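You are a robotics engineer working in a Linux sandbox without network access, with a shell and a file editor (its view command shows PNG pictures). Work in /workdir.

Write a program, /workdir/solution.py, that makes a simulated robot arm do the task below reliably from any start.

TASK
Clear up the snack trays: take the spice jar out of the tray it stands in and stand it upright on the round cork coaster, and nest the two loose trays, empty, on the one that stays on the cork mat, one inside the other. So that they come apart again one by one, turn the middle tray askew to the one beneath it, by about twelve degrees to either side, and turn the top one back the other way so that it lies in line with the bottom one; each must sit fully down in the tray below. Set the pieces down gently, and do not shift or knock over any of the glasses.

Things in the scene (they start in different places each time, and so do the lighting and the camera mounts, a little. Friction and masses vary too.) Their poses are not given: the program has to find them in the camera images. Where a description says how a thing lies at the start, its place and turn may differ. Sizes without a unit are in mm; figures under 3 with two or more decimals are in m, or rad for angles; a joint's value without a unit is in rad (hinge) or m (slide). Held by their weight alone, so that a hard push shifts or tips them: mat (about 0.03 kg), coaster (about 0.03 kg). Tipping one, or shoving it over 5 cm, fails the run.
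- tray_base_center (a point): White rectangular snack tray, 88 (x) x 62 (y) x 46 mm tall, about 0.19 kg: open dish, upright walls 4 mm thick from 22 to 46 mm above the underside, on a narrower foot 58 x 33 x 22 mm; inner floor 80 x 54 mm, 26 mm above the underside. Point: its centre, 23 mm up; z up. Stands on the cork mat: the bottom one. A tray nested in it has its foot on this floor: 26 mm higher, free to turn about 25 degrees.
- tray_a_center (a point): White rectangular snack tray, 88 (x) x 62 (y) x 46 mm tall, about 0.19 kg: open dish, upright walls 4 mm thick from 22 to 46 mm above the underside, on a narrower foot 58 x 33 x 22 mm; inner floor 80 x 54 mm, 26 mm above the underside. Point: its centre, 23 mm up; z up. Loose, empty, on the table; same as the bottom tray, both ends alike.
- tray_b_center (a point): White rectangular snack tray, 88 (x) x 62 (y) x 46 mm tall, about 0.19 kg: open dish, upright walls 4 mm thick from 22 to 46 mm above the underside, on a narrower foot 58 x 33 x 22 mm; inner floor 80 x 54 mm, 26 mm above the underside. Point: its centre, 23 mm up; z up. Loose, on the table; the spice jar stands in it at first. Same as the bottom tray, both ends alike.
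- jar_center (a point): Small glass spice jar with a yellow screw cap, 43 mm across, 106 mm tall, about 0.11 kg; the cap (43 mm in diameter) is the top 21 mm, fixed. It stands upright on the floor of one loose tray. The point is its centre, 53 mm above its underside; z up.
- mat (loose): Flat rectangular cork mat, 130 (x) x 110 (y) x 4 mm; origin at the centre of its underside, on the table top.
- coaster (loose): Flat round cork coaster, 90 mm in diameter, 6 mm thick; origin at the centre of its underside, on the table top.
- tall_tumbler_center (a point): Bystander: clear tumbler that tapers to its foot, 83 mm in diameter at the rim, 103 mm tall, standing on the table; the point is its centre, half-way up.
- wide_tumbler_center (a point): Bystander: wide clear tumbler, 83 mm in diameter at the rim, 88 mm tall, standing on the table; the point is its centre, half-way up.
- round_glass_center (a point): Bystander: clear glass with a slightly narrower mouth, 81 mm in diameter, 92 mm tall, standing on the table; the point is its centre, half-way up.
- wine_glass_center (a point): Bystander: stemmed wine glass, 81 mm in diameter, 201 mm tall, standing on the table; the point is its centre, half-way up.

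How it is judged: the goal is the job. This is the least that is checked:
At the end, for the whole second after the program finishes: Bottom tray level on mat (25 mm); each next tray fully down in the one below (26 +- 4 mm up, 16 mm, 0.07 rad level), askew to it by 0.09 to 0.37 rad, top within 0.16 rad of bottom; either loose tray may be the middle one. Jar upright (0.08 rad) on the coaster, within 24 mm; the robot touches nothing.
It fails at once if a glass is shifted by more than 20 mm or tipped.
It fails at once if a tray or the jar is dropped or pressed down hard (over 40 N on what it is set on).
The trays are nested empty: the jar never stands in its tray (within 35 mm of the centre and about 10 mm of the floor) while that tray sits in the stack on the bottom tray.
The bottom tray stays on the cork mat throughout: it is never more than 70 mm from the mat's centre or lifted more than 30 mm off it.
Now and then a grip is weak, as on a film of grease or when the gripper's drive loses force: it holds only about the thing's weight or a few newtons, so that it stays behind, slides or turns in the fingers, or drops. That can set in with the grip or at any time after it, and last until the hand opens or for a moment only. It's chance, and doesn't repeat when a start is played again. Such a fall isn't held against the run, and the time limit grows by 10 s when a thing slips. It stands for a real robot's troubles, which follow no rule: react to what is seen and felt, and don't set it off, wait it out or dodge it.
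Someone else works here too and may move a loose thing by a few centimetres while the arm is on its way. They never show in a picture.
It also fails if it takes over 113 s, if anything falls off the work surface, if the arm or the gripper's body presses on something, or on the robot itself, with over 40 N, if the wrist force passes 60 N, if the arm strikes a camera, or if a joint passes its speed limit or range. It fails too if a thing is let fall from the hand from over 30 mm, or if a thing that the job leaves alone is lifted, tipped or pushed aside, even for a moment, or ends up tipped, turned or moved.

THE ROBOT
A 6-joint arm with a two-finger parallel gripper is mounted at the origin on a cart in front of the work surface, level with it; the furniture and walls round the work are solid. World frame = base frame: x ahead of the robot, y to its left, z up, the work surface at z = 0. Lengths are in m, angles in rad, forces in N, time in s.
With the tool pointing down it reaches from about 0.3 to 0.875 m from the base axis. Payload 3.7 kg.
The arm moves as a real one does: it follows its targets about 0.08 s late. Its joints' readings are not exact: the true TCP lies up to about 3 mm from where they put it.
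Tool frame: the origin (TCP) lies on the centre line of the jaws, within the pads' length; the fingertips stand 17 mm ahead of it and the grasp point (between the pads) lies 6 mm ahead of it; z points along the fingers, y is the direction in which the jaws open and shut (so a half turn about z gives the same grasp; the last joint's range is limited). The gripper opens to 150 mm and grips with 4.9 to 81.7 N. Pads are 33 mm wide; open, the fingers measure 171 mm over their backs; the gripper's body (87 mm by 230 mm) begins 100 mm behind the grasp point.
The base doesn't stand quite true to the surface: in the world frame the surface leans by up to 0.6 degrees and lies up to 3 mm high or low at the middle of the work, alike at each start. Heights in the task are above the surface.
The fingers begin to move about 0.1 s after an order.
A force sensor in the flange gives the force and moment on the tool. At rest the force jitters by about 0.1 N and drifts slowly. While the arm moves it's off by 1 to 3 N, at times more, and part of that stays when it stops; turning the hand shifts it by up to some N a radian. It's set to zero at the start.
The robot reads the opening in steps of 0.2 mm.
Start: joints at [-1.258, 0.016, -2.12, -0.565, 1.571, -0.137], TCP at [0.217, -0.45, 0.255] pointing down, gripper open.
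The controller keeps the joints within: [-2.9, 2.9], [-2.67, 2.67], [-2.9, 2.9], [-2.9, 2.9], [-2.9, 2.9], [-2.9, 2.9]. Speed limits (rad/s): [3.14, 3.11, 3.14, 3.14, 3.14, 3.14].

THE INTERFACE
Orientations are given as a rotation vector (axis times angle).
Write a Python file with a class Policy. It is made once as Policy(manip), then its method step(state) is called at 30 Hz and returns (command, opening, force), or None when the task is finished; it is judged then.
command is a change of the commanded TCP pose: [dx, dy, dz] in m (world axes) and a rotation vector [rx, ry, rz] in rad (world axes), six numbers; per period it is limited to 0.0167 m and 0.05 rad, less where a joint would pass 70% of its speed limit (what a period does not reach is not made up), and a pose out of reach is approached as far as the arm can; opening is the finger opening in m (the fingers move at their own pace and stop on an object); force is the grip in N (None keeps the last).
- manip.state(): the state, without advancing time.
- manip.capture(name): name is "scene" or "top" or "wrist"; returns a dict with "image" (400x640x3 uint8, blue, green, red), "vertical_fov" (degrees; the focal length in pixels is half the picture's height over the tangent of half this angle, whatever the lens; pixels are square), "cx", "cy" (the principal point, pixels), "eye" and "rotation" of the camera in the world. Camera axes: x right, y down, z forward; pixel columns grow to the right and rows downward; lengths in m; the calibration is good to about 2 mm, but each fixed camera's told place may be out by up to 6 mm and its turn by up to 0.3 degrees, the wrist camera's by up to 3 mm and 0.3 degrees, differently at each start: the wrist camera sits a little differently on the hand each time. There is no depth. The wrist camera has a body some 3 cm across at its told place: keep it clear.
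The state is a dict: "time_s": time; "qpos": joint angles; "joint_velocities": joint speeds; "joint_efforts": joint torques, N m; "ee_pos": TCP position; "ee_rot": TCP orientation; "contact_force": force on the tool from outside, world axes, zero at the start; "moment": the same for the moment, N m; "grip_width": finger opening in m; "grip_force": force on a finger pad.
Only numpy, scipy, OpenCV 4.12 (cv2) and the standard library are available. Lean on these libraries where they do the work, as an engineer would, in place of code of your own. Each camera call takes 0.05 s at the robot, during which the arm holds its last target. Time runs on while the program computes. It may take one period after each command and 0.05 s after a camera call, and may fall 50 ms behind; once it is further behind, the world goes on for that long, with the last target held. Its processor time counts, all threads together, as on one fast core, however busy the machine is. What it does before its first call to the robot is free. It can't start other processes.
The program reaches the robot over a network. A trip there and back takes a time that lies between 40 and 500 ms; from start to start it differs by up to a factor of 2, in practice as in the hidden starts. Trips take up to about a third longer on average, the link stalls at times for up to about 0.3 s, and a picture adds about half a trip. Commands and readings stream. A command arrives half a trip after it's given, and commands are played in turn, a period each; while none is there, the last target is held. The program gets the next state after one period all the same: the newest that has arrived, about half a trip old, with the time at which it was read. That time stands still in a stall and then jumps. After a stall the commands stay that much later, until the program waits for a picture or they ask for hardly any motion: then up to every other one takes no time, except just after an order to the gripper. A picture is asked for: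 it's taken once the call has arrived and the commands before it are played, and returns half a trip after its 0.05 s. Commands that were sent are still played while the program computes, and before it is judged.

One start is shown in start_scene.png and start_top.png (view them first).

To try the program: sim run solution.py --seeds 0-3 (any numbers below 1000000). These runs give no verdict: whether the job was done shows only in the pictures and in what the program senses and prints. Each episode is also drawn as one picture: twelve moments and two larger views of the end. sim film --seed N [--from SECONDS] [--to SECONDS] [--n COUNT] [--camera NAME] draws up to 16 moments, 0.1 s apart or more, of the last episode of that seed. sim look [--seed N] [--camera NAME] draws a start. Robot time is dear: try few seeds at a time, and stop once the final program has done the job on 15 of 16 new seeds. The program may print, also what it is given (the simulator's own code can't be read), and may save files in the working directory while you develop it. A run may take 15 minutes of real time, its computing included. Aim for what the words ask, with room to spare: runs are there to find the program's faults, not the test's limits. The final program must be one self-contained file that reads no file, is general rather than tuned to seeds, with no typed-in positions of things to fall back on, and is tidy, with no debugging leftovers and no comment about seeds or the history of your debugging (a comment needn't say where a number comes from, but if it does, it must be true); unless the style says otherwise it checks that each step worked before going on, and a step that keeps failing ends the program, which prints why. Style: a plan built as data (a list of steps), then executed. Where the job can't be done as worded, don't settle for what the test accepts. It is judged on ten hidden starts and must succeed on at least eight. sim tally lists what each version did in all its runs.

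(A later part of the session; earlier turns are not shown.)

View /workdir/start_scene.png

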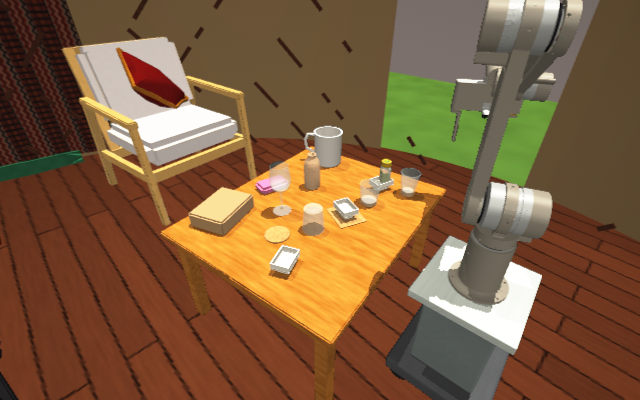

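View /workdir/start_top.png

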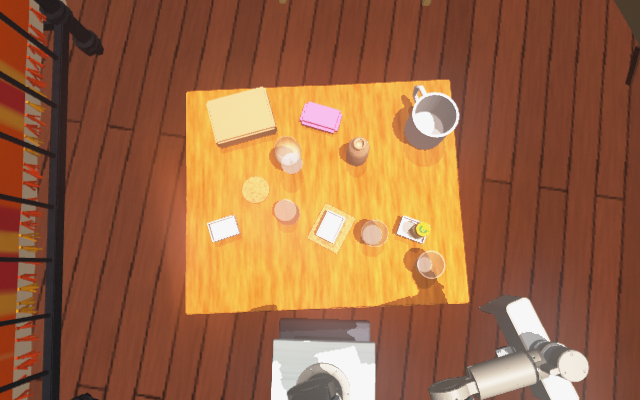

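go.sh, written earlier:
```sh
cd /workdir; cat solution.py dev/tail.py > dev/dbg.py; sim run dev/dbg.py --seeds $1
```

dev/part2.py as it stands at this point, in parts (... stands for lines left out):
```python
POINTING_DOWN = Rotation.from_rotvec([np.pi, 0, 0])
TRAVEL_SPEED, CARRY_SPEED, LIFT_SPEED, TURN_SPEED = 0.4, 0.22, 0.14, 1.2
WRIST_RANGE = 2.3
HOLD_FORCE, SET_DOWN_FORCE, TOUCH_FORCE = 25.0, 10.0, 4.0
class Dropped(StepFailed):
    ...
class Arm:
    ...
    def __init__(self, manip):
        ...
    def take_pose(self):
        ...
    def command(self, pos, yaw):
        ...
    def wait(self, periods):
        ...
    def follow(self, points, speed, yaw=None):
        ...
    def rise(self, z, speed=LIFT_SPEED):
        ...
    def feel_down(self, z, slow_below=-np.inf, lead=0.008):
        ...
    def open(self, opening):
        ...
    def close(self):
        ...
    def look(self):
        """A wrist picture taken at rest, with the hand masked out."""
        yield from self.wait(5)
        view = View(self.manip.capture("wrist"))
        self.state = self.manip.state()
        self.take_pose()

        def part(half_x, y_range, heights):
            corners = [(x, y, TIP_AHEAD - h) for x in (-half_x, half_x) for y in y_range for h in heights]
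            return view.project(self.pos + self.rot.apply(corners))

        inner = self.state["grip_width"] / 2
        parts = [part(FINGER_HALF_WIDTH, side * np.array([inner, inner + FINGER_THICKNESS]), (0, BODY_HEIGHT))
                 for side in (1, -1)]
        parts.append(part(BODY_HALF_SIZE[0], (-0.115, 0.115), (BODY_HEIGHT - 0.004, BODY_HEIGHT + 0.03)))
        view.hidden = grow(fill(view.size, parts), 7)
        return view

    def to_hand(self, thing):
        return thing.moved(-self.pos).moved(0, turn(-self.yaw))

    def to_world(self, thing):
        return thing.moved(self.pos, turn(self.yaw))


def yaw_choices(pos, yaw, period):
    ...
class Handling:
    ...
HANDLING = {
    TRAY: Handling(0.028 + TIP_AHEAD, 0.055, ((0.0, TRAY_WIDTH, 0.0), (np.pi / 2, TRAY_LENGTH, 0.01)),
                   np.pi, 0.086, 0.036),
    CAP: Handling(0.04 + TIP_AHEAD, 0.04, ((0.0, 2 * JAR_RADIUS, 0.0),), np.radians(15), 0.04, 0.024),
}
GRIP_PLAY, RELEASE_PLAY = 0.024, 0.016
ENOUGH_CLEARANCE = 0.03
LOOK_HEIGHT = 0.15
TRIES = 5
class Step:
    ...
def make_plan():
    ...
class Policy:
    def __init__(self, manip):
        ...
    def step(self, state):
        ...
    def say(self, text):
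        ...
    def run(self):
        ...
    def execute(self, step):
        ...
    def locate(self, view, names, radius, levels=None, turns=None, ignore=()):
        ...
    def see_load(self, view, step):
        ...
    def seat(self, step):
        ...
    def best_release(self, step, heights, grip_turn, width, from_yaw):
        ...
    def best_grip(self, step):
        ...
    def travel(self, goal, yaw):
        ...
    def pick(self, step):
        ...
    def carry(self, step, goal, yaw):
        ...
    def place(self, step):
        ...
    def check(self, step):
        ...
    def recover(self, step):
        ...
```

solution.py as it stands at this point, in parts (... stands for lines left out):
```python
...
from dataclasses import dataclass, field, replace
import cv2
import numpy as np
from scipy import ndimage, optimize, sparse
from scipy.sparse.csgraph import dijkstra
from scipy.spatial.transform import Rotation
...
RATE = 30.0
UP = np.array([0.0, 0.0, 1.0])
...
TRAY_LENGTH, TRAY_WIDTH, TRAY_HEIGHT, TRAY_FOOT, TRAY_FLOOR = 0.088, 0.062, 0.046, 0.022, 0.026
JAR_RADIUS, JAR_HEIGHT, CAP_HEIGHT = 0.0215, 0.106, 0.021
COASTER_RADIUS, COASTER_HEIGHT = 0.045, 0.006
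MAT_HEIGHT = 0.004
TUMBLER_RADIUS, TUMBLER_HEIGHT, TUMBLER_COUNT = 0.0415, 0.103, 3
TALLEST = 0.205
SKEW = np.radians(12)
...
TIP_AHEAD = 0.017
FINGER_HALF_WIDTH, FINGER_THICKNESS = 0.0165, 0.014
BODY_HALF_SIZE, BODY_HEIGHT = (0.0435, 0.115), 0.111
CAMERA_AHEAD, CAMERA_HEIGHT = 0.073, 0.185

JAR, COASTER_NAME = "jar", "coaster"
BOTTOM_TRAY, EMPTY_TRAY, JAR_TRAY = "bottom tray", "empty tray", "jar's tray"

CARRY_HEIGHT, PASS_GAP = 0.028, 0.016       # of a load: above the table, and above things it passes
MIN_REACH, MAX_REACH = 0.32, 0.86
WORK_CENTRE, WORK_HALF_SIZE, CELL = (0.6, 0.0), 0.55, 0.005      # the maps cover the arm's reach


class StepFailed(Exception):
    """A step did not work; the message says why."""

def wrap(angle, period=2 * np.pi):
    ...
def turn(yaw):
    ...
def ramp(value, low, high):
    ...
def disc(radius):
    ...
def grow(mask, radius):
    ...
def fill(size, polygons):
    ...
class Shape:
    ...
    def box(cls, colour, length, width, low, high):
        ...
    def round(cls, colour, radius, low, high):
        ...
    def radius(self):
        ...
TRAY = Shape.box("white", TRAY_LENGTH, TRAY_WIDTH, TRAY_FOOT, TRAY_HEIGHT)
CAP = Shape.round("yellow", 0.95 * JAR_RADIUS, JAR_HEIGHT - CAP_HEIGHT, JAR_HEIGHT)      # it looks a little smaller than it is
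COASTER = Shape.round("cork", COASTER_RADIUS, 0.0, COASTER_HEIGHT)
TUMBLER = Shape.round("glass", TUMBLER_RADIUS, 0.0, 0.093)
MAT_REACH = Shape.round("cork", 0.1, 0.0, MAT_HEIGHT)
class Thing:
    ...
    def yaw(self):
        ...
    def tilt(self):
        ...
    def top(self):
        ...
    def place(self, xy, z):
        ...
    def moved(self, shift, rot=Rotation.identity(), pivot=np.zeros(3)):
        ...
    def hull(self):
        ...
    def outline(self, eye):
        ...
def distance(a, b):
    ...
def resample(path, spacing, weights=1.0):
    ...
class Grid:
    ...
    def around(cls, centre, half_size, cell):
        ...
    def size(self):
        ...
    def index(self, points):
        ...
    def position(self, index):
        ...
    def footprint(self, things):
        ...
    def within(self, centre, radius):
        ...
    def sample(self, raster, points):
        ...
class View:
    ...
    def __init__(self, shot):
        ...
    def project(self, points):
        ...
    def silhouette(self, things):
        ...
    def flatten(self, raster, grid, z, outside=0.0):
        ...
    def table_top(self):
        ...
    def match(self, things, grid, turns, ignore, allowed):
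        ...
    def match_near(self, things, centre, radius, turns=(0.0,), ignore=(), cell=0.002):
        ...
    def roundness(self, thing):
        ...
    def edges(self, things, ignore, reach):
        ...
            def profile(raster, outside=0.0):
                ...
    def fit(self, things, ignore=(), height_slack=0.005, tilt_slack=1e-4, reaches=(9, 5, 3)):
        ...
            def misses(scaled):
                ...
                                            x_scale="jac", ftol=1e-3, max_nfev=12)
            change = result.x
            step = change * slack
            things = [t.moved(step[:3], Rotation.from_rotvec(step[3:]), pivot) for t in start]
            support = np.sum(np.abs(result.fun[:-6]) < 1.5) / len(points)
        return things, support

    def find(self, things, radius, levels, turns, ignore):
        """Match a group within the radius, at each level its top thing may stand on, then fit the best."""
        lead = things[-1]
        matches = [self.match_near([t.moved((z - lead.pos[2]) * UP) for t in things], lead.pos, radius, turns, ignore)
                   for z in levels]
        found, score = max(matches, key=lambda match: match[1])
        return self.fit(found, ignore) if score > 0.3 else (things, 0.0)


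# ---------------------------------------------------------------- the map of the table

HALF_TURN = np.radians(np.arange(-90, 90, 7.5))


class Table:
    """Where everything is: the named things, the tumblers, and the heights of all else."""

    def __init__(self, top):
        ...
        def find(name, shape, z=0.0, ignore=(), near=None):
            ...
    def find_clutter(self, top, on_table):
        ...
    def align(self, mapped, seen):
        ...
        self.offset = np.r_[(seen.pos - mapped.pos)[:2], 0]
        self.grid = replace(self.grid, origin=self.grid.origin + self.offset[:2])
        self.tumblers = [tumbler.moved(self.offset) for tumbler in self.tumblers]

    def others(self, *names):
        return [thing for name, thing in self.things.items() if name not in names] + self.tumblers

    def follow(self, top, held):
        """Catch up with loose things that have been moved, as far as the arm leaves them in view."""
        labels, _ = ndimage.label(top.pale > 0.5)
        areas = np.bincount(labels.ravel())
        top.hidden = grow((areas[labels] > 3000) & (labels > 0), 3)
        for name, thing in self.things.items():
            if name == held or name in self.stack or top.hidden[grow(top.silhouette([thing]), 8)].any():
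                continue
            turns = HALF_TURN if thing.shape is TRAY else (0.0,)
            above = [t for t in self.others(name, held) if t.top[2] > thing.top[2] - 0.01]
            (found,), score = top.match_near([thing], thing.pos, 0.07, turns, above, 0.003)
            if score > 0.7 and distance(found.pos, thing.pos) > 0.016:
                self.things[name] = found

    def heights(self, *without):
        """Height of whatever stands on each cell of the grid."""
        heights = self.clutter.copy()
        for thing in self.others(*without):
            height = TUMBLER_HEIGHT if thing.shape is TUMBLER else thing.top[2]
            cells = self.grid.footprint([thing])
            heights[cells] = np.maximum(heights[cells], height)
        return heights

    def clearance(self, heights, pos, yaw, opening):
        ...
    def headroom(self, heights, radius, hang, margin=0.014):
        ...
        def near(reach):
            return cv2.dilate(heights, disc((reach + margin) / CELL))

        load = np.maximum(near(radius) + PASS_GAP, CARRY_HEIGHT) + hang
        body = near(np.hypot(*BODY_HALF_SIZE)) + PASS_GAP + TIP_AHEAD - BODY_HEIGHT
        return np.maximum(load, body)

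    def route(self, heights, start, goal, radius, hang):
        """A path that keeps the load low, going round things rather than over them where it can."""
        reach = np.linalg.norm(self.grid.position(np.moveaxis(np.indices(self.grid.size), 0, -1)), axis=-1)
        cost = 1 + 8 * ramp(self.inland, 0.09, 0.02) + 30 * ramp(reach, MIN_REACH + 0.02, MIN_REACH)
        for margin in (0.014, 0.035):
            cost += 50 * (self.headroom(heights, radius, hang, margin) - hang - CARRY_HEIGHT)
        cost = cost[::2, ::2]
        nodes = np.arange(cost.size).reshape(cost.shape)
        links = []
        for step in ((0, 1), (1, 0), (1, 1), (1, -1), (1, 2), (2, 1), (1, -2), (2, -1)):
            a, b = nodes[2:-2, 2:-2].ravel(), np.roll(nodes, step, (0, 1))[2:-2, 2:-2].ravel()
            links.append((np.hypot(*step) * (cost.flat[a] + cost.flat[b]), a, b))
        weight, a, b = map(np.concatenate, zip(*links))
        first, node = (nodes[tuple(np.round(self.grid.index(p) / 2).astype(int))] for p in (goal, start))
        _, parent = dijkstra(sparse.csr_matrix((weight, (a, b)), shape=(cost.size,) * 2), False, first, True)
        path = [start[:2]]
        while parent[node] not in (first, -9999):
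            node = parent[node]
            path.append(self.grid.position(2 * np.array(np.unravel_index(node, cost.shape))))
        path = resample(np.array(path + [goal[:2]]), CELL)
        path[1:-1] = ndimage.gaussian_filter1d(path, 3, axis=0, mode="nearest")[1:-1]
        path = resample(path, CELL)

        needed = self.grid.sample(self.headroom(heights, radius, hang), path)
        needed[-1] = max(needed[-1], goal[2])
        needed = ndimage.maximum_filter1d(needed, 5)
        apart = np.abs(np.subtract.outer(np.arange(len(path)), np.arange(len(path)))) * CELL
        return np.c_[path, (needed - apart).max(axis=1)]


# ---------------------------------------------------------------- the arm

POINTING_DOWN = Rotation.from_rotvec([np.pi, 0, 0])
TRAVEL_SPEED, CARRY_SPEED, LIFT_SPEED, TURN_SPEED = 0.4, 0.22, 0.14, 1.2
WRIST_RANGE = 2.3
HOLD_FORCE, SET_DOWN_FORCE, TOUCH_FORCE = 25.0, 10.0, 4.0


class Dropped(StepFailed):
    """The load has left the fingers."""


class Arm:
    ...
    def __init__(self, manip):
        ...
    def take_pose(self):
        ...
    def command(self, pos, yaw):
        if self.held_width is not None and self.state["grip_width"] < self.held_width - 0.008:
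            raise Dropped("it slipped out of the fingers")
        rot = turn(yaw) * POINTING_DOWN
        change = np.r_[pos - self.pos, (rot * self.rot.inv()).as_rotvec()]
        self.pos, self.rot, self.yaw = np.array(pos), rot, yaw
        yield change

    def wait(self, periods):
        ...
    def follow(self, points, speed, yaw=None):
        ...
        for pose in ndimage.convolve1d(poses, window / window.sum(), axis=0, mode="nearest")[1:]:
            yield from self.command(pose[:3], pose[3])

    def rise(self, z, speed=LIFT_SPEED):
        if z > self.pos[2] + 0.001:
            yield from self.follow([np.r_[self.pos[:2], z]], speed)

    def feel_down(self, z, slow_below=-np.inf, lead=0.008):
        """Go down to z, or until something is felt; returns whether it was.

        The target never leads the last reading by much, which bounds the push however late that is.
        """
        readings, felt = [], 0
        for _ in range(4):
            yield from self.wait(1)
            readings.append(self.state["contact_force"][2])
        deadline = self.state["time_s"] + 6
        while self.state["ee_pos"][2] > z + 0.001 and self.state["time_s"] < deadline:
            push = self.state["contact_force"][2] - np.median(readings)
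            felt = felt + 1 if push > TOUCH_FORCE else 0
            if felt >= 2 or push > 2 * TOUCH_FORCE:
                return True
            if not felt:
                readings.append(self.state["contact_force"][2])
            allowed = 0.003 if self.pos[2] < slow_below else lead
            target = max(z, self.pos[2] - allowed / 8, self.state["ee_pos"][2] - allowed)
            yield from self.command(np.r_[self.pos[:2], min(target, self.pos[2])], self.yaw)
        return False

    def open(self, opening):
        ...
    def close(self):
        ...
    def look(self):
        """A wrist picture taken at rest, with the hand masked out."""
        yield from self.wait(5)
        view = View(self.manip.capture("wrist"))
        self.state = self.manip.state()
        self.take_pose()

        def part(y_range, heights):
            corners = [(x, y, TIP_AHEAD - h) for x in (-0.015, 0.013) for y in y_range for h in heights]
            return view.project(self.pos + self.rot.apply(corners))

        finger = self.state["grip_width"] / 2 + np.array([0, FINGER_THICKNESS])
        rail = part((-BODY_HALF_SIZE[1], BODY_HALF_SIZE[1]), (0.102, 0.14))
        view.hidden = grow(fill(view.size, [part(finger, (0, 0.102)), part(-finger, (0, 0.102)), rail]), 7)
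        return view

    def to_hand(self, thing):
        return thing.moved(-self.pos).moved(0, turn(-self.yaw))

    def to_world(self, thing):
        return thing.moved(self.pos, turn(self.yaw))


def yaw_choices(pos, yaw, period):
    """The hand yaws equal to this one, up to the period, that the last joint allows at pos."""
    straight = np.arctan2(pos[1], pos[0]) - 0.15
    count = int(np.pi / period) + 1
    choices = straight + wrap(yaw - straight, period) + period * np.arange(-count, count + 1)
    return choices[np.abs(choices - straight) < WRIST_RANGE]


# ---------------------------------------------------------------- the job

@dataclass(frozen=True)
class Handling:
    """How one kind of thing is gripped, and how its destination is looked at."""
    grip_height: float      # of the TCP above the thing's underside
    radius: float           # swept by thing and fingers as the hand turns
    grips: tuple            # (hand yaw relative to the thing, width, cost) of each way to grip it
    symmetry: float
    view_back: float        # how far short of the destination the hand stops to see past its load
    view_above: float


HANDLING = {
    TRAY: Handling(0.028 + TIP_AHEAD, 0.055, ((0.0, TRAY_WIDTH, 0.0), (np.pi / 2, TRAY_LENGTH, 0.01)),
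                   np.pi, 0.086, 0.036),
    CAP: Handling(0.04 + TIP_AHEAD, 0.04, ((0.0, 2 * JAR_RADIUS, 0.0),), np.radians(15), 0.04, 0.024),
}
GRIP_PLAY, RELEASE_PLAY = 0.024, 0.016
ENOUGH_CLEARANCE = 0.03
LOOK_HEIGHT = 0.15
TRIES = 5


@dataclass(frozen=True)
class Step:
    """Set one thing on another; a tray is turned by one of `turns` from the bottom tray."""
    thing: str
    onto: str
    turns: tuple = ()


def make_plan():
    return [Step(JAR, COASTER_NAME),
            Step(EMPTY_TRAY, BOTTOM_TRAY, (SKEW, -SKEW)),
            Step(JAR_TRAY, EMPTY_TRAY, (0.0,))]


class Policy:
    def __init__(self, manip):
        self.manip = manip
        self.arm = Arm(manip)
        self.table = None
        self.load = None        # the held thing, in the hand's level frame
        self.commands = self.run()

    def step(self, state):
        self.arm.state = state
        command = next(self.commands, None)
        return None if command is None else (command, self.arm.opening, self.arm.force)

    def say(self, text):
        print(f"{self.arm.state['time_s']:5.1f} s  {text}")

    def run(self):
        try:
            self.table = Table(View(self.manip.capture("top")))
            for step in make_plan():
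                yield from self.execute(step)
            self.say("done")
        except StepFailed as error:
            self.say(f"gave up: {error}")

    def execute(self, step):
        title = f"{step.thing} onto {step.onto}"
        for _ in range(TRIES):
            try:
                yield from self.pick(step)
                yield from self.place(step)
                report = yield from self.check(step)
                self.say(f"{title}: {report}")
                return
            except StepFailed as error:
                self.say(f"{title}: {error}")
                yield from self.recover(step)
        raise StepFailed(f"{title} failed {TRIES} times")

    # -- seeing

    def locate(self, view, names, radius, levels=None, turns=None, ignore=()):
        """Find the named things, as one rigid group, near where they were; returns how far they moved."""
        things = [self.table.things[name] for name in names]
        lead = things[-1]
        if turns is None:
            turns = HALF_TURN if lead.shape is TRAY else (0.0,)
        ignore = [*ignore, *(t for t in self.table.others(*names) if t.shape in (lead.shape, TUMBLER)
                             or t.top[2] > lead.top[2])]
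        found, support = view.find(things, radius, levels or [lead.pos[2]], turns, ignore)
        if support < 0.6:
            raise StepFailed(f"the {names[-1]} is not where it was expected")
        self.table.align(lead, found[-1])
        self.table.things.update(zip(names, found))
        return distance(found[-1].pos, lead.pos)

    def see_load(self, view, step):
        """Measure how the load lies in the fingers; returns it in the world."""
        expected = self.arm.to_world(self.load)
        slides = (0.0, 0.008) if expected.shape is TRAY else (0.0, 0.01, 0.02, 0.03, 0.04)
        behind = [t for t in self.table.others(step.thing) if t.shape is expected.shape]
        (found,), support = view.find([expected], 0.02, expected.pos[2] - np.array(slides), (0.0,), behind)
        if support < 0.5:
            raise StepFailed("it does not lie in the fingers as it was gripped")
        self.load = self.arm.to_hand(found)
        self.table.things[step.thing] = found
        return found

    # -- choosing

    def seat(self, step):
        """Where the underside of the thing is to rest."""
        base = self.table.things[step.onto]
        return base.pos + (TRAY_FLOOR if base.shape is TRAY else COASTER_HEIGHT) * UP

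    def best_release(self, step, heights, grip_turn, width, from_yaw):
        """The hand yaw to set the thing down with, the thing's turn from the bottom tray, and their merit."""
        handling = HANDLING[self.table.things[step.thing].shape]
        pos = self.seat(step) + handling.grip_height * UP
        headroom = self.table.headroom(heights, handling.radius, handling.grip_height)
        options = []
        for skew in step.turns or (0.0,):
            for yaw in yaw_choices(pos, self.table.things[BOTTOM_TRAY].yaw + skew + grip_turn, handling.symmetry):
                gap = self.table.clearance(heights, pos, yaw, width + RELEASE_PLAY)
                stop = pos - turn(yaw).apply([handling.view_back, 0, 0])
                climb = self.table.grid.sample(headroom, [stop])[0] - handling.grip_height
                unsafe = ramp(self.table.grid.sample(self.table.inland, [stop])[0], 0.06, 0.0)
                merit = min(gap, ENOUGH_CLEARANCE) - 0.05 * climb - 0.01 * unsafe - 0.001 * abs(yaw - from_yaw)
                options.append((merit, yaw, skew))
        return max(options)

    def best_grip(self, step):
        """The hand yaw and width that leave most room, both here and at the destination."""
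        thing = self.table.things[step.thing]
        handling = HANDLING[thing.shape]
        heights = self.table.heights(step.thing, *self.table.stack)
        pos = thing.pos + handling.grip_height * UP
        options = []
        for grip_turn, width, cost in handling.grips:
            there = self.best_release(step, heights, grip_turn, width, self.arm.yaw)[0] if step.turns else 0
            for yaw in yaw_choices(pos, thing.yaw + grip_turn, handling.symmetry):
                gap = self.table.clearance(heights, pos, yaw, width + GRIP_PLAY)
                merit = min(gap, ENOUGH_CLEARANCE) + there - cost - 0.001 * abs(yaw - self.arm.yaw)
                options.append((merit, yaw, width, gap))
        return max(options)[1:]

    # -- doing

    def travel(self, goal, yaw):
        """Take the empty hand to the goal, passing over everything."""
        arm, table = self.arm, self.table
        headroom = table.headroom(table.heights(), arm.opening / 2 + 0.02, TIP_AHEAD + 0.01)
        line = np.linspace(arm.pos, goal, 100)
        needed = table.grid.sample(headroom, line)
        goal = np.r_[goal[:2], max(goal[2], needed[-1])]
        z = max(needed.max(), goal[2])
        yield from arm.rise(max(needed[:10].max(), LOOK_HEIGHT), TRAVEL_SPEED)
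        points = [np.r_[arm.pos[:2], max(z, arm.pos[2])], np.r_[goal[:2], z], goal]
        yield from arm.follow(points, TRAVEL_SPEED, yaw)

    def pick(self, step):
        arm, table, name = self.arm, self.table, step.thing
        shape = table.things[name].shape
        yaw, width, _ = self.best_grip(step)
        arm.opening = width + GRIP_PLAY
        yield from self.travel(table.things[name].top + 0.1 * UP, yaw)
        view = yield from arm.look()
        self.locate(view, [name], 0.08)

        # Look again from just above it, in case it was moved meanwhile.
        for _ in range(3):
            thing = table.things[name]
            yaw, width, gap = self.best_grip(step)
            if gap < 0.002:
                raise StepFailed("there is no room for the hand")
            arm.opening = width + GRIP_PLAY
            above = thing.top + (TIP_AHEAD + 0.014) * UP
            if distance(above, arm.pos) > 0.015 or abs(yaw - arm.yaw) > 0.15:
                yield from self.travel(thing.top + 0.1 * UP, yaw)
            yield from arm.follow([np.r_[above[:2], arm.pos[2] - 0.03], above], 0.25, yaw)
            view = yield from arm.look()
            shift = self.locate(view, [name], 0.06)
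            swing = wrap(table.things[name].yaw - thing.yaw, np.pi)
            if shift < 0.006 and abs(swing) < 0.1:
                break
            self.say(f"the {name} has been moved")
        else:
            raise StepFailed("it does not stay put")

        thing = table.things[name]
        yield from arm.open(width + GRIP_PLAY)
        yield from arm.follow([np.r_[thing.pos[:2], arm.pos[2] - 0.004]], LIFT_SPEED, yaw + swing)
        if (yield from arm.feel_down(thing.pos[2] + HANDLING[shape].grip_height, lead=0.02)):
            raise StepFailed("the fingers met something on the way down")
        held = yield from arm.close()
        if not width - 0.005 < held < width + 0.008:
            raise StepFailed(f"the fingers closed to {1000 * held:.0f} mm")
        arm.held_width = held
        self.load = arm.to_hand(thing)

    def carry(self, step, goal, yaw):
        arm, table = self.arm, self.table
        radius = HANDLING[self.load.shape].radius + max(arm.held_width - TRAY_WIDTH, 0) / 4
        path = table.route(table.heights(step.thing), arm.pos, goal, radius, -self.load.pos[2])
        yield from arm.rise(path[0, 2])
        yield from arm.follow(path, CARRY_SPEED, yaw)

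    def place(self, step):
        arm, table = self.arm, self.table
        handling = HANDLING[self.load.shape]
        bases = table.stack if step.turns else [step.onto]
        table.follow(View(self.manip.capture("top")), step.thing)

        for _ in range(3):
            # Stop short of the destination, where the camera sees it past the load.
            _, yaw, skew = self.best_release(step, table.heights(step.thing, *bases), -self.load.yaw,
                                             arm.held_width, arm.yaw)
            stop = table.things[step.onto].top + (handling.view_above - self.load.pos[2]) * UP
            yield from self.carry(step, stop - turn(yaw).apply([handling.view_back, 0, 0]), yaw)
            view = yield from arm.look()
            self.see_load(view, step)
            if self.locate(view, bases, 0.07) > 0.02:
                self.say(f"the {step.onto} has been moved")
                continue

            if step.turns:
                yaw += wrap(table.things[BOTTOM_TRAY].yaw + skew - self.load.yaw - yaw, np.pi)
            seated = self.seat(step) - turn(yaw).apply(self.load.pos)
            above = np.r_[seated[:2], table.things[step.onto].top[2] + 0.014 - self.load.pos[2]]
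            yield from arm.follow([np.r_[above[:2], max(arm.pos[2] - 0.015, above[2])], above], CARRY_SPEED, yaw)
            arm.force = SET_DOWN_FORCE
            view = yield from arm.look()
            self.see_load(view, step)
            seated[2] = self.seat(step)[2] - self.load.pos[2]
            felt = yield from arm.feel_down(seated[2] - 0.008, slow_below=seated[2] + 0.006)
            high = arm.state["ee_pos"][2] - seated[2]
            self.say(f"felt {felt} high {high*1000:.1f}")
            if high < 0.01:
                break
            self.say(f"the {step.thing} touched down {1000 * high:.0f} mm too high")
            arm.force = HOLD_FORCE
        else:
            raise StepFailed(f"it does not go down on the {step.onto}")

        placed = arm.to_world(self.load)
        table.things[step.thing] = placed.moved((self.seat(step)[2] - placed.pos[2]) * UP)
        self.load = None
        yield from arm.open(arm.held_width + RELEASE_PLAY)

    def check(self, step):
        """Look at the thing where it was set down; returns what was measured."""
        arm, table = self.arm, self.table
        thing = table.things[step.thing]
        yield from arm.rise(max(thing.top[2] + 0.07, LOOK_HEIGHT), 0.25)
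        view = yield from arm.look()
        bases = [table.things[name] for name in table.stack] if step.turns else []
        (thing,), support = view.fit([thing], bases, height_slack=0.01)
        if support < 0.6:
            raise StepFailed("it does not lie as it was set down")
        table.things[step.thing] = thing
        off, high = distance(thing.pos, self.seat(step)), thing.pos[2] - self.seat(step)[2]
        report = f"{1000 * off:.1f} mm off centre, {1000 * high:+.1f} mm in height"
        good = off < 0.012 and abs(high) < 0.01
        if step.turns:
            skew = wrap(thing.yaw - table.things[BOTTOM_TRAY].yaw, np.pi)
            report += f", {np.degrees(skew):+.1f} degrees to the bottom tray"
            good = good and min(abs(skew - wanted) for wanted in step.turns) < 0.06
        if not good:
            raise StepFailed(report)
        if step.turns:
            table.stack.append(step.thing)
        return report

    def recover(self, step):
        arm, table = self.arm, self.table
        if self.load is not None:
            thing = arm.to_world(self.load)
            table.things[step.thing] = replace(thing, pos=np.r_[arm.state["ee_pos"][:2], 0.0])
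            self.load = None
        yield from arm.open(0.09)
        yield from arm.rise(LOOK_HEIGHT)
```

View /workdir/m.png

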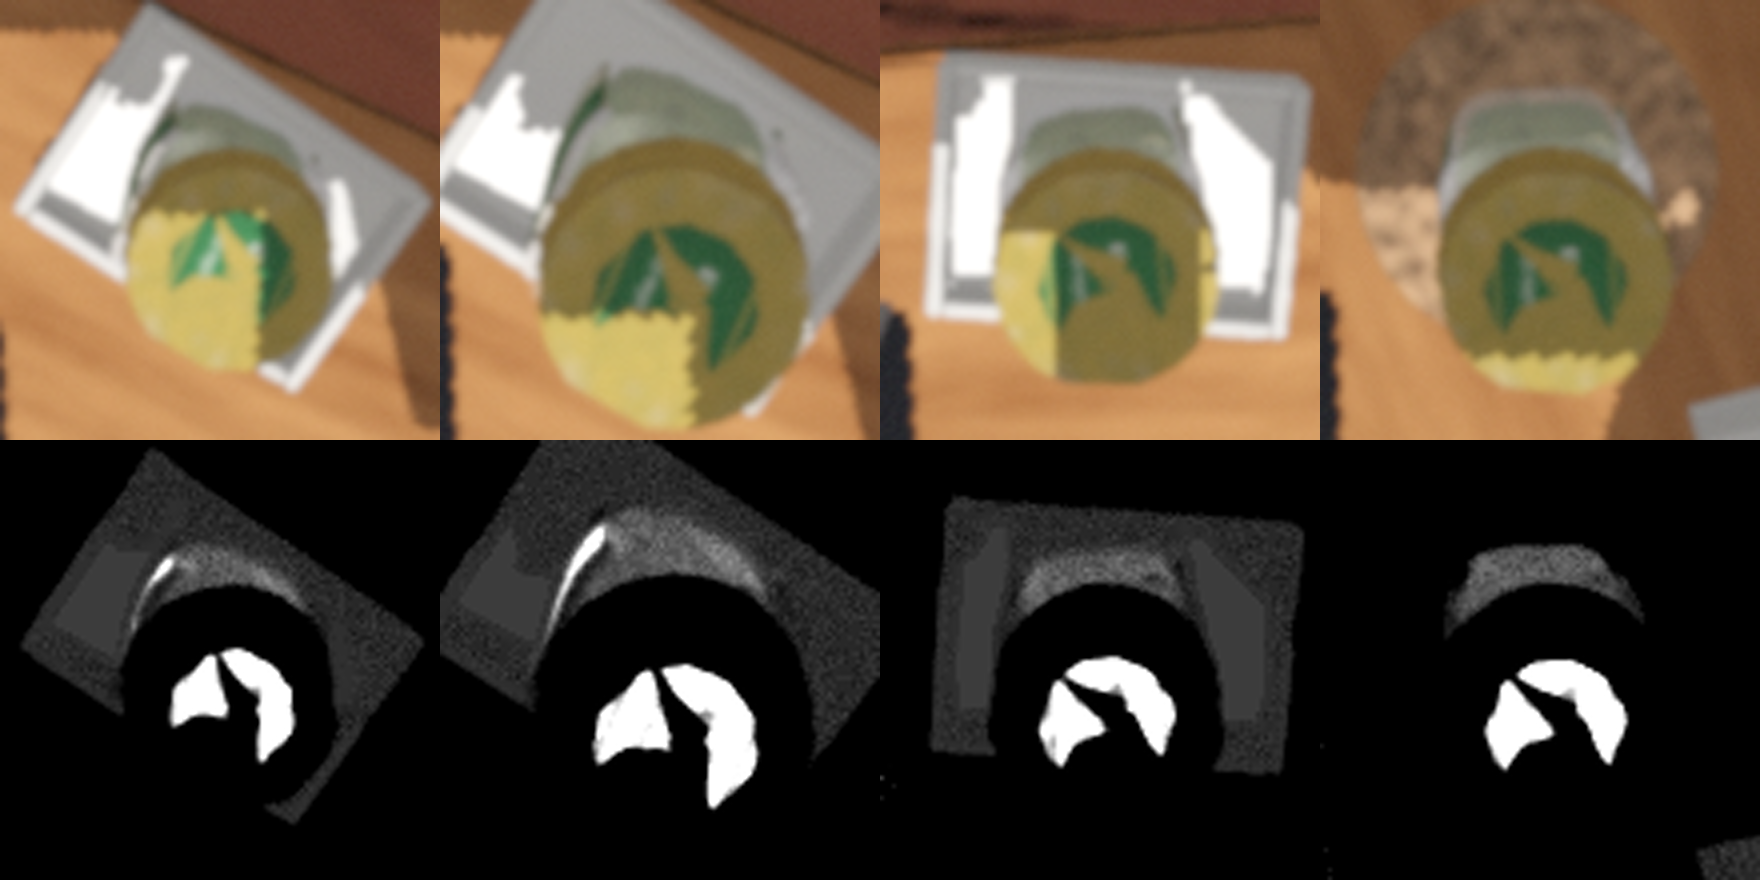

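```bash
cd /workdir; python3 - <<'E'
s=open('solution.py').read()
def rep(a,b,n=1):
    global s
    assert s.count(a)>=1,a
    s=s.replace(a,b)
# hand mask
i=s.index("        finger = self.state"); j=s.index("    def to_hand")
s=s[:i]+'''        inner = self.state["grip_width"] / 2
        finger, slide = np.array([inner, inner + FINGER_THICKNESS]), np.array([inner + 0.005, 0.115])
        fingers = [part(side * span, heights) for side in (1, -1)
                   for span, heights in ((finger, (0, BODY_HEIGHT)), (slide, (0.1, 0.14)))]
        body = part((-0.115, 0.115), (BODY_HEIGHT + 0.003, 0.14))
        view.hidden = grow(fill(view.size, fingers), 5) | fill(view.size, [body])
        return view

'''+s[j:]
i=s.index("    def feel_down"); j=s.index("    def close")
s=s[:i]+'''    def feel_down(self, z, careful):
        """Go down to z, slowly within the `careful` range of heights; returns whether something was felt.

        The target never leads the last reading by much, which bounds the push however late that is.
        """
        readings, felt = [], 0
        for _ in range(4):
            yield from self.wait(1)
            readings.append(self.state["contact_force"][2])
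        deadline = self.state["time_s"] + 12
        while self.state["ee_pos"][2] > z + 0.001:
            if self.state["time_s"] > deadline:
                raise StepFailed("the arm does not go down")
            height, push = self.state["ee_pos"][2], self.state["contact_force"][2] - np.median(readings[-30:])
            felt = felt + 1 if push > TOUCH_FORCE else 0
            if felt >= 2 or push > 2 * TOUCH_FORCE:
                yield from self.command(np.r_[self.pos[:2], max(self.pos[2], height - 0.0005)], self.yaw)
                return True
            if not felt:
                readings.append(self.state["contact_force"][2])
            lead = 0.0035 if careful[0] < self.pos[2] < careful[1] else 0.008
            target = max(z, self.pos[2] - lead / 8, height - lead)
            yield from self.command(np.r_[self.pos[:2], min(target, self.pos[2])], self.yaw)
        return False

    def open(self, opening):
        self.held_width, self.opening = None, opening
        for _ in range(75):
            if abs(self.state["grip_width"] - opening) < 0.003:
                return
            yield from self.wait(1)
        raise StepFailed("the fingers do not open")

'''+s[j:]
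rep("25.0, 10.0, 4.0","25.0, 10.0, 3.5")
rep('''        if self.held_width is not None and self.state["grip_width"] < self.held_width - 0.008:
            raise Dropped("it slipped out of the fingers")''','''        if self.held_width is not None and self.state["grip_width"] < self.held_width - 0.006:
            raise Dropped("it slipped out of the fingers")''')
rep("CARRY_HEIGHT, PASS_GAP = 0.028, 0.016 ","CARRY_HEIGHT, PASS_GAP = 0.030, 0.016 ")
rep("0.4, 0.22, 0.14, 1.2","0.4, 0.2, 0.14, 1.2")
i=s.index("    def find(self, things"); j=s.index("\n\n# ---------------------------------------------------------------- the map")
s=s[:i]+'''    def find(self, things, radius, levels, ignore):
        """Match a group within the radius, at each level its top thing may stand on, then fit the best."""
        lead = things[-1]
        turns = HALF_TURN if lead.shape is TRAY else (0.0,)
        matches = [self.match_near([t.moved((z - lead.pos[2]) * UP) for t in things], lead.pos, radius, turns, ignore)
                   for z in levels]
        found, score = max(matches, key=lambda match: match[1])
        return self.fit(found, ignore) if score > 0.1 else (things, 0.0)
'''+s[j:]
i=s.index("    def follow(self, top"); j=s.index("    def heights(")
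s=s[:i]+'''    def groups(self, *without):
        """Names of the things that move as one: the stack, and each other thing by itself."""
        return [self.stack] + [[name] for name in self.things if name not in (*self.stack, *without)]

    def distractions(self, names):
        """The things that could hide a group, or be mistaken for it."""
        lead = self.things[names[-1]]
        return [t for t in self.others(*names) if t.shape is lead.shape or t.top[2] > lead.top[2]]

    def catch_up(self, top, held=None):
        """Note things that have been moved, as far as the arm leaves them in view of the top camera."""
        labels, _ = ndimage.label(top.pale > 0.5)
        areas = np.bincount(labels.ravel())
        top.hidden = grow((areas[labels] > 3000) & (labels > 0), 3)
        offset = np.zeros(3) if self.offset is None else self.offset
        top.eye = top.eye + offset
        for names in self.groups(held):
            things = [self.things[name] for name in names]
            lead = things[-1]
            if top.hidden[top.silhouette(things)].mean() > 0.1:
                continue
            turns = HALF_TURN if lead.shape is TRAY else (0.0,)
            found, score = top.match_near(things, lead.pos, 0.07, turns, self.distractions(names), 0.003)
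            if score > 0.7 and distance(found[-1].pos, lead.pos) > 0.016:
                self.things.update(zip(names, found))

'''+s[j:]
rep('''    def route(self, heights, start, goal, radius, hang):
        """A path that keeps the load low, going round things rather than over them where it can."""
''','''    def route(self, heights, start, goal, radius, hang):
        """A path that keeps the load low, going round things rather than over them where it can."""
''')
i=s.index("# ---------------------------------------------------------------- the job")
s=s[:i]+'''# ---------------------------------------------------------------- the job

@dataclass(frozen=True)
class Handling:
    """How one kind of thing is gripped, and how its destination is looked at."""
    grip_height: float      # of the TCP above the thing's underside
    radius: float           # swept by thing and fingers as the hand turns
    grips: tuple            # (hand yaw relative to the thing, width, cost) of each way to grip it
    symmetry: float
    view_back: float        # how far short of the destination the hand stops to see past its load
    view_above: float       # and how high above the destination the load then is


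HANDLING = {
    TRAY: Handling(grip_height=0.028 + TIP_AHEAD, radius=0.056, symmetry=np.pi, view_back=0.088, view_above=0.04,
                   grips=((0.0, TRAY_WIDTH, 0.0), (np.pi / 2, TRAY_LENGTH, 0.01))),
    CAP: Handling(grip_height=0.086 + TIP_AHEAD, radius=0.04, symmetry=np.radians(15), view_back=0.0, view_above=0.024,
                  grips=((0.0, 2 * JAR_RADIUS, 0.0),)),
}
GRIP_PLAY, RELEASE_PLAY = 0.024, 0.016      # extra opening before gripping and on letting go
ENOUGH_CLEARANCE = 0.03
TRIES = 5


@dataclass(frozen=True)
class Step:
    """Set one thing on another; a tray is turned by one of `turns` from the bottom tray."""
    thing: str
    onto: str
    turns: tuple = ()


def make_plan():
    return [Step(JAR, COASTER_NAME),
            Step(EMPTY_TRAY, BOTTOM_TRAY, (SKEW, -SKEW)),
            Step(JAR_TRAY, EMPTY_TRAY, (0.0,))]


class Policy:
    def __init__(self, manip):
        self.manip = manip
        self.arm = Arm(manip)
        self.table = None
        self.load = None        # the held thing, in the hand's level frame
        self.astray = False     # whether the thing in work has been lost from a known place
        self.commands = self.run()

    def step(self, state):
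        self.arm.state = state
        command = next(self.commands, None)
        return None if command is None else (command, self.arm.opening, self.arm.force)

    def say(self, text):
        print(f"{self.arm.state['time_s']:5.1f} s  {text}")

    def run(self):
        plan = make_plan()
        try:
            self.table = Table(View(self.manip.capture("top")))
            for step in plan:
                yield from self.execute(step)
            self.table.catch_up(View(self.manip.capture("top")))
            for step in plan:
                if not self.assess(step)[0]:
                    self.astray = True
                    yield from self.execute(step)
            self.say("done")
        except StepFailed as error:
            self.say(f"gave up: {error}")

    def execute(self, step):
        title = f"{step.thing} onto {step.onto}"
        for _ in range(TRIES):
            try:
                yield from self.seek(step)
                if not self.assess(step)[0]:
                    yield from self.pick(step)
                    yield from self.place(step)
                    yield from self.inspect(step)
                good, report = self.assess(step)
                if not good:
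                    raise StepFailed(report)
            except StepFailed as error:
                self.say(f"{title} failed: {error}")
                yield from self.recover(step, isinstance(error, Dropped))
                continue
            self.say(f"{title}: {report}")
            if step.turns:
                self.table.stack.append(step.thing)
            return
        raise StepFailed(f"{title} failed {TRIES} times")

    # -- seeing

    def locate(self, view, names, radius, levels=None):
        """Find the named things, as one rigid group, near where they were; returns how far they moved."""
        table = self.table
        things = [table.things[name] for name in names]
        lead, ignore = things[-1], table.distractions(names)
        found, support = view.find(things, radius, levels or [lead.pos[2]], ignore)
        if levels and lead.shape is TRAY and support < 0.85:
            found, support = view.fit(found, ignore, height_slack=0.02, tilt_slack=0.2, reaches=(14, 9, 5, 3))
        if support < 0.6:
            raise StepFailed(f"the {names[-1]} is not where it was expected")
        if not levels:
            table.align(lead, found[-1])
        table.things.update(zip(names, found))
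        return distance(found[-1].pos, lead.pos)

    def see_load(self, view, step):
        """Measure how the load lies in the fingers."""
        expected = self.arm.to_world(self.load)
        behind = [t for t in self.table.others(step.thing) if t.shape is expected.shape]
        (found,), support = view.fit([expected], behind, height_slack=0.01, reaches=(14, 6, 3))
        if support < 0.7 and expected.shape is TRAY:
            (found,), support = view.fit([expected], behind, 0.01, tilt_slack=0.2, reaches=(20, 12, 6, 3))
        if support < 0.5 or found.tilt > 0.06:
            raise StepFailed("it has turned in the fingers")
        return self.arm.to_hand(found)

    def seat(self, step):
        """Where the underside of the thing is to rest."""
        base = self.table.things[step.onto]
        return base.pos + (TRAY_FLOOR if base.shape is TRAY else COASTER_HEIGHT) * UP

    def assess(self, step):
        """Whether the thing, as last seen, is where the step wants it, and a report."""
        thing, seat = self.table.things[step.thing], self.seat(step)
        off, high = distance(thing.pos, seat), thing.pos[2] - seat[2]
        report = f"{1000 * off:.1f} mm off centre, {1000 * high:+.1f} mm in height"
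        if not step.turns:
            return off < 0.015 and abs(high) < 0.015, report
        skew = wrap(thing.yaw - self.table.things[BOTTOM_TRAY].yaw, np.pi)
        turned = min(abs(skew - wanted) for wanted in step.turns) < 0.05
        report += f", {np.degrees(skew):+.1f} degrees to the bottom tray"
        return off < 0.008 and abs(high) < 0.009 and thing.tilt < 0.1 and turned, report

    # -- choosing

    def best_release(self, step, heights, grip_turn, width):
        """The merit, hand yaw and turn from the bottom tray of the best way to set the thing down."""
        table = self.table
        handling = HANDLING[table.things[step.thing].shape]
        pos = self.seat(step) + handling.grip_height * UP
        headroom = table.headroom(heights, handling.radius, 0.0)
        options = []
        for skew in step.turns or (0.0,):
            for yaw in yaw_choices(pos, table.things[BOTTOM_TRAY].yaw + skew + grip_turn, handling.symmetry):
                gap = table.clearance(heights, pos, yaw, width + RELEASE_PLAY)
                stop = [behind(pos, yaw, handling.view_back)]
                awkward = (0.05 * table.grid.sample(headroom, stop)[0]
                           + 0.01 * ramp(table.grid.sample(table.inland, stop)[0], 0.06, 0.0))
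                options.append((min(gap, ENOUGH_CLEARANCE) - awkward - 0.001 * abs(yaw - self.arm.yaw), yaw, skew))
        return max(options)

    def best_grip(self, step):
        """The hand yaw, width and clearance of the grip that leaves most room here and at the destination."""
        thing = self.table.things[step.thing]
        handling = HANDLING[thing.shape]
        here = self.table.heights(step.thing)
        there = self.table.heights(step.thing, *self.table.stack)
        pos = thing.pos + handling.grip_height * UP
        options = []
        for grip_turn, width, cost in handling.grips:
            merit = self.best_release(step, there, grip_turn, width)[0] - cost if step.turns else 0.0
            for yaw in yaw_choices(pos, thing.yaw + grip_turn, handling.symmetry):
                gap = self.table.clearance(here, pos, yaw, width + GRIP_PLAY)
                room = min(gap, ENOUGH_CLEARANCE) + 4 * min(gap - 0.005, 0)
                options.append((merit + room - 0.001 * abs(yaw - self.arm.yaw), yaw, width, gap))
        return max(options)[1:]

    # -- doing

    def travel(self, goal, yaw):
        """Take the empty hand to the goal, or as near above it as lets it pass over everything."""
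        arm, table = self.arm, self.table
        headroom = table.headroom(table.heights(), arm.opening / 2 + 0.02, TIP_AHEAD + 0.01)
        needed = table.grid.sample(headroom, np.linspace(arm.pos, goal, 100))
        goal = np.r_[goal[:2], max(goal[2], needed[-10:].max())]
        z = max(needed.max(), goal[2])
        yield from arm.rise(needed[:10].max(), TRAVEL_SPEED)
        yield from arm.follow([np.r_[arm.pos[:2], max(z, arm.pos[2])], np.r_[goal[:2], z], goal], TRAVEL_SPEED, yaw)

    def look_at(self, name, yaw):
        """A wrist picture from nearly straight above a thing."""
        yield from self.travel(behind(self.table.things[name].top + 0.1 * UP, yaw, 0.05), yaw)
        return (yield from self.arm.look())

    def seek(self, step):
        """Find the thing with the wrist camera, and correct the places of those beside it."""
        table = self.table
        yaw, width, _ = self.best_grip(step)
        self.arm.opening = width + GRIP_PLAY
        view = yield from self.look_at(step.thing, yaw)
        if self.astray:
            floor = table.things[BOTTOM_TRAY].pos[2] - MAT_HEIGHT
            lands_on = table.things[step.onto if step.turns else JAR_TRAY]
            levels = [floor]
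            if distance(lands_on.pos, table.things[step.thing].pos) < 0.1:
                levels += [lands_on.pos[2] + TRAY_FLOOR, lands_on.top[2]]
            self.locate(view, [step.thing], 0.12, levels)
        elif self.locate(view, [step.thing], 0.08) > 0.02:
            self.say(f"the {step.thing} has been moved")
        self.astray = False
        if step.thing == JAR and distance(table.things[JAR].pos, table.things[JAR_TRAY].pos) < 0.08:
            self.locate(view, [JAR_TRAY], 0.08)

    def pick(self, step):
        arm, table, name = self.arm, self.table, step.thing
        for _ in range(3):
            # Look again from just above it, in case it was moved meanwhile.
            thing = table.things[name]
            yaw, width, gap = self.best_grip(step)
            if gap < 0.0:
                raise StepFailed("there is no room for the hand")
            arm.opening = width + GRIP_PLAY
            above = np.r_[thing.top[:2], thing.hull()[:, 2].max() + TIP_AHEAD + 0.012]
            yield from self.travel(above, yaw)
            yield from arm.follow([above], CARRY_SPEED)
            view = yield from arm.look()
            shift = self.locate(view, [name], 0.06, [thing.pos[2]] if thing.tilt > 0.01 else None)
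            swing = wrap(table.things[name].yaw - thing.yaw, np.pi)
            if shift < 0.006 and abs(swing) < 0.1:
                break
            self.say(f"the {name} has been moved")
            yield from self.seek(step)
        else:
            raise StepFailed("it does not stay put")

        thing = table.things[name]
        grip = thing.pos + thing.rot.apply(HANDLING[thing.shape].grip_height * UP)
        yield from arm.open(width + GRIP_PLAY)
        yield from arm.follow([np.r_[grip[:2], arm.pos[2] - 0.004]], LIFT_SPEED, yaw + swing)
        brink = thing.top[2] + TIP_AHEAD
        if (yield from arm.feel_down(grip[2], careful=(brink - 0.005, brink + 0.005))):
            raise StepFailed("the fingers met something on the way down")
        held = yield from arm.close()
        if abs(held - width) > 0.005:
            raise StepFailed(f"the fingers closed to {1000 * held:.0f} mm")
        arm.held_width = held
        self.load = arm.to_hand(thing)

    def carry(self, step, goal, yaw):
        arm, table = self.arm, self.table
        radius = max(HANDLING[self.load.shape].radius, arm.held_width / 2 + FINGER_THICKNESS + 0.003)
        heights = table.heights(step.thing)
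        if step.turns:      # rise early, as the stack may be moved while the hand is on its way
            base = table.things[step.onto]
            heights = np.maximum(heights, np.float32(base.top[2]) * table.grid.within(base.pos, 0.08))
        path = table.route(heights, arm.pos, goal, radius, -self.load.pos[2])
        yield from arm.rise(path[0, 2])
        yield from arm.follow(path, CARRY_SPEED, yaw)

    def place(self, step):
        arm, table = self.arm, self.table
        handling = HANDLING[self.load.shape]
        bases = table.stack if step.turns else [step.onto]
        table.catch_up(View(self.manip.capture("top")), step.thing)

        for _ in range(4):
            # Stop where the camera sees the destination past the load, and measure both in one picture.
            _, yaw, skew = self.best_release(step, table.heights(step.thing, *bases), -self.load.yaw, arm.held_width)
            stop = table.things[step.onto].top + (handling.view_above - self.load.pos[2]) * UP
            yield from self.carry(step, behind(stop, yaw, handling.view_back), yaw)
            view = yield from arm.look()
            table.things[step.thing] = arm.to_world(self.load)
            if self.locate(view, bases, 0.07) > 0.02:
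                self.say(f"the {step.onto} has been moved")
                continue
            self.load = self.see_load(view, step)

            if step.turns:
                yaw += wrap(table.things[BOTTOM_TRAY].yaw + skew - self.load.yaw - yaw, np.pi)
            seated = self.seat(step) - turn(yaw).apply(self.load.pos)
            above = np.r_[seated[:2], table.things[step.onto].top[2] + 0.014 - self.load.pos[2]]
            yield from arm.follow([np.r_[above[:2], max(arm.pos[2] - 0.015, above[2])], above], CARRY_SPEED, yaw)

            # A light grip lets the load slide in the fingers before it can be pressed down hard.
            arm.force = SET_DOWN_FORCE
            lowest = min(seated[2], self.seat(step)[2] + handling.grip_height) - 0.008
            felt = yield from arm.feel_down(lowest, careful=(-np.inf, seated[2] + 0.006))
            high = arm.state["ee_pos"][2] - seated[2]
            self.say(f"felt {felt} high {high*1000:.1f} load {np.round(self.load.pos*1000,1)} w {arm.held_width}")
            if high < 0.011:
                break
            self.say(f"the {step.thing} touched down {1000 * high:.0f} mm too high")
            arm.force = HOLD_FORCE
        else:
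            raise StepFailed(f"it does not go down on the {step.onto}")
        yield from self.release(step, self.seat(step)[2])

    def release(self, step, level):
        placed = self.arm.to_world(self.load)
        self.table.things[step.thing] = Thing(placed.shape, np.r_[placed.pos[:2], level], turn(placed.yaw))
        self.load = None
        yield from self.arm.open(self.arm.held_width + RELEASE_PLAY)

    def inspect(self, step):
        """Measure the thing where it was set down."""
        table = self.table
        view = yield from self.look_at(step.thing, self.arm.yaw)
        (thing,), support = view.fit([table.things[step.thing]], table.distractions([step.thing]), height_slack=0.01)
        if support < 0.6:
            raise StepFailed("it does not lie as it was set down")
        table.things[step.thing] = thing
        if not step.turns:
            self.locate(view, [step.onto], 0.06)

    def set_aside(self, step):
        """Put the load down on the nearest free patch of the table."""
        arm, table = self.arm, self.table
        heights = table.heights(step.thing)
        heights[table.grid.within(table.things[BOTTOM_TRAY].pos, 0.085)] += MAT_HEIGHT
        free = (table.headroom(heights, 0.0, 0.0) <= CARRY_HEIGHT) & (heights == 0)
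        room = np.minimum(ndimage.distance_transform_edt(free) * CELL, table.inland)
        spots = table.grid.position(np.argwhere(room > min(0.07, 0.9 * room.max())))
        spots = spots[np.linalg.norm(spots, axis=1) > MIN_REACH]
        spot = spots[np.linalg.norm(spots - arm.pos[:2], axis=1).argmin()]
        floor = table.things[BOTTOM_TRAY].pos[2] - MAT_HEIGHT
        grip_height = HANDLING[self.load.shape].grip_height
        self.load = self.load.moved(-0.015 * UP)        # it may hang lower than it did
        yield from self.carry(step, np.r_[spot, 0.0], yaw_nearest(spot, arm.yaw))
        arm.force = SET_DOWN_FORCE
        yield from arm.feel_down(floor + grip_height - 0.008, careful=(-np.inf, floor + grip_height + 0.006))
        yield from self.release(step, floor)

    def recover(self, step, dropped):
        """Get the hand empty and clear, and note where to look for the thing."""
        arm, table = self.arm, self.table
        if self.load is not None and not dropped:
            try:
                yield from self.set_aside(step)
            except StepFailed as error:
                self.say(f"setting the {step.thing} aside failed: {error}")
        if self.load is not None:
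            lost = arm.to_world(self.load)
            table.things[step.thing] = Thing(lost.shape, np.r_[arm.state["ee_pos"][:2], 0.0], turn(lost.yaw))
            self.load, arm.held_width = None, None
        elif arm.opening == 0.0:
            yield from arm.open(arm.state["grip_width"] + RELEASE_PLAY)
        self.astray = True
        yield from arm.rise(arm.pos[2] + 0.06)
'''
rep('''def yaw_choices(pos, yaw, period):
    """The hand yaws equal to this one, up to the period, that the last joint allows at pos."""
    straight = np.arctan2(pos[1], pos[0]) - 0.15
''','''def straight_yaw(pos):
    """The hand yaw at which the last joint stands near the middle of its range."""
    return np.arctan2(pos[1], pos[0]) - 0.15


def yaw_nearest(pos, yaw):
    return np.clip(yaw, straight_yaw(pos) - WRIST_RANGE, straight_yaw(pos) + WRIST_RANGE)


def behind(pos, yaw, back):
    """The point that lies `back` behind pos for a hand at this yaw, kept out of the arm's inner limit."""
    point = pos - turn(yaw).apply([back, 0, 0])
    point[:2] *= max(1.0, MIN_REACH / np.linalg.norm(point[:2]))
    return point


def yaw_choices(pos, yaw, period):
    """The hand yaws equal to this one, up to the period, that the last joint allows at pos."""
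    straight = straight_yaw(pos)
''')
rep("MIN_REACH, MAX_REACH = 0.32, 0.86","MIN_REACH = 0.315")
rep("        behind = [t for t in self.table.others(step.thing)","        alike = [t for t in self.table.others(step.thing)")
rep("[expected], behind,","[expected], alike,")
open('solution.py','w').write(s)
E
bash dev/go.sh 0,14
```

```text
seed 0: ran (48.03 s, 1.72 s of it while the program computed)
  peaks (forces smoothed over 0.04 s; joint_speed as a share of its limit): {'wrist_N': 12.07, 'joint_speed': 0.42}
  printed:
          #1 yellow [ 513.  -406.    19.6] yaw -0.0 tilt 0.0 sup 1.00
          #1 white [ 510.4 -402.2    1.4] yaw -4.3 tilt 0.0 sup 1.00
          #2 yellow [ 512.8 -406.6   24.6] yaw -0.0 tilt 0.0 sup 0.99
          #4 cork [ 618.9 -356.6   -0.7] yaw -0.0 tilt 0.0 sup 1.00
          #4 yellow [ 620.9 -361.6   32. ] yaw -19.2 tilt 0.0 sup 0.98
     11.1 s  felt True high 0.6 load [   0.4   -2.3 -101.5] w 0.042008
          #5 yellow [ 621.6 -355.1    7.1] yaw -19.2 tilt 0.0 sup 0.99
          #5 cork [ 619.4 -356.6   -1.2] yaw -0.0 tilt 0.0 sup 1.00
     13.0 s  jar onto coaster: 2.6 mm off centre, +2.3 mm in height
          #6 white [389.3 252.3   4.2] yaw -56.9 tilt 0.0 sup 1.00
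          #7 white [388.6 252.2   2.7] yaw -57.1 tilt 0.0 sup 1.00
          #9 white [492.7 -87.5   5.4] yaw -48.7 tilt 0.0 sup 1.00
          #9 white [454.6 -13.4  89.5] yaw -61.2 tilt 0.0 sup 1.00
     27.2 s  felt True high -1.0 load [ -0.1  -2.3 -45.6] w 0.061944
          #10 white [494.3 -87.5  32.3] yaw -60.4 tilt 0.0 sup 1.00
     29.4 s  empty tray onto bottom tray: 1.5 mm off centre, +0.9 mm in height, -11.7 degrees to the bottom tray
          #11 white [ 510.7 -403.8    1. ] yaw -4.1 tilt 0.0 sup 1.00
          #12 white [ 510.9 -404.2   -0.8] yaw -4.1 tilt 0.0 sup 1.00
          #14 white [494.1 -87.5  31.7] yaw -60.7 tilt 0.0 sup 1.00
          #14 white [433.8 -22.9 117.3] yaw -48.7 tilt 0.0 sup 1.00
     44.5 s  felt False high -8.2 load [ -0.4  -2.3 -46.1] w 0.061944
          #15 white [495.6 -87.3  56.9] yaw -48.7 tilt 0.0 sup 1.00
     46.4 s  jar's tray onto empty tray: 1.5 mm off centre, -0.8 mm in height, +0.3 degrees to the bottom tray
     46.4 s  done
    data/log_17991604.pkl
seed 14: ran (60.36 s, 1.92 s of it while the program computed)
  peaks (forces smoothed over 0.04 s; joint_speed as a share of its limit): {'wrist_N': 14.59, 'joint_speed': 0.36}
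  printed:
          #1 yellow [ 379.3 -316.1   21.5] yaw -0.0 tilt 0.0 sup 1.00
          #1 white [ 390.3 -307.9    3.5] yaw 26.1 tilt 0.0 sup 1.00
          #2 yellow [ 377.6 -314.5   18.8] yaw -0.0 tilt 0.0 sup 0.60
      4.3 s  jar onto coaster failed: the jar is not where it was expected
          #3 yellow [ 379.2 -315.9   22.3] yaw -0.0 tilt 0.0 sup 1.00
          #3 white [ 390.3 -308.     4.1] yaw 26.4 tilt 0.0 sup 0.99
          #4 yellow [ 377.7 -314.5   19. ] yaw -0.0 tilt 0.0 sup 0.60
      8.0 s  jar onto coaster failed: the jar is not where it was expected
          #5 yellow [ 379.2 -315.9   22.5] yaw -0.0 tilt 0.0 sup 1.00
          #5 white [ 390.3 -308.     4.1] yaw 26.4 tilt 0.0 sup 0.99
          #6 yellow [ 377.5 -314.4   18.5] yaw -0.0 tilt 0.0 sup 0.61
          #8 cork [ 572.2 -286.4   -1. ] yaw 0.0 tilt 0.0 sup 1.00
          #8 yellow [ 573.1 -283.3   37.2] yaw -0.8 tilt 0.0 sup 0.91
     20.0 s  felt True high 6.7 load [  2.   -2.2 -96. ] w 0.042185999999999994
          #9 yellow [ 572.6 -287.2   12.2] yaw -0.9 tilt 0.0 sup 1.00
          #9 cork [ 572.6 -286.6   -1.3] yaw 0.0 tilt 0.0 sup 1.00
     22.3 s  jar onto coaster: 0.5 mm off centre, +7.6 mm in height
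          #10 white [655.2 241.6   3. ] yaw -56.1 tilt 0.0 sup 1.00
          #11 white [655.  241.3   2.2] yaw -56.1 tilt 0.0 sup 1.00
          #13 white [644.2  84.9   5.9] yaw 14.0 tilt 0.0 sup 1.00
          #13 white [557.4  87.3  89.4] yaw 2.2 tilt 0.0 sup 0.66
          #13 white [557.2  85.8  89.5] yaw 2.2 tilt 2.3 sup 0.66
     37.7 s  felt True high -1.4 load [ -1.2  -3.7 -45.5] w 0.061944
          #14 white [645.2  86.9  31. ] yaw 1.7 tilt 0.0 sup 1.00
     39.9 s  empty tray onto bottom tray: 2.3 mm off centre, -1.0 mm in height, -12.3 degrees to the bottom tray
          #15 white [ 392.2 -309.     0.9] yaw 26.2 tilt 0.0 sup 1.00
          #16 white [ 392.1 -309.1   -1.2] yaw 26.3 tilt 0.0 sup 1.00
          #18 white [645.6  86.9  32. ] yaw 1.6 tilt 0.0 sup 1.00
          #18 white [559.6  63.7 111. ] yaw 14.0 tilt 0.0 sup 1.00
     56.3 s  felt True high -1.1 load [ -0.1  -2.1 -50.9] w 0.061944
          #19 white [646.5  86.8  57.5] yaw 13.6 tilt 0.0 sup 1.00
     58.5 s  jar's tray onto empty tray: 0.9 mm off centre, -0.5 mm in height, -0.3 degrees to the bottom tray
     58.5 s  done
    data/log_18001083.pkl
seed 0 drawn, picture: /workdir/pics/film_5_0.png
seed 14 drawn, picture: /workdir/pics/film_5_14.png
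2 run
```

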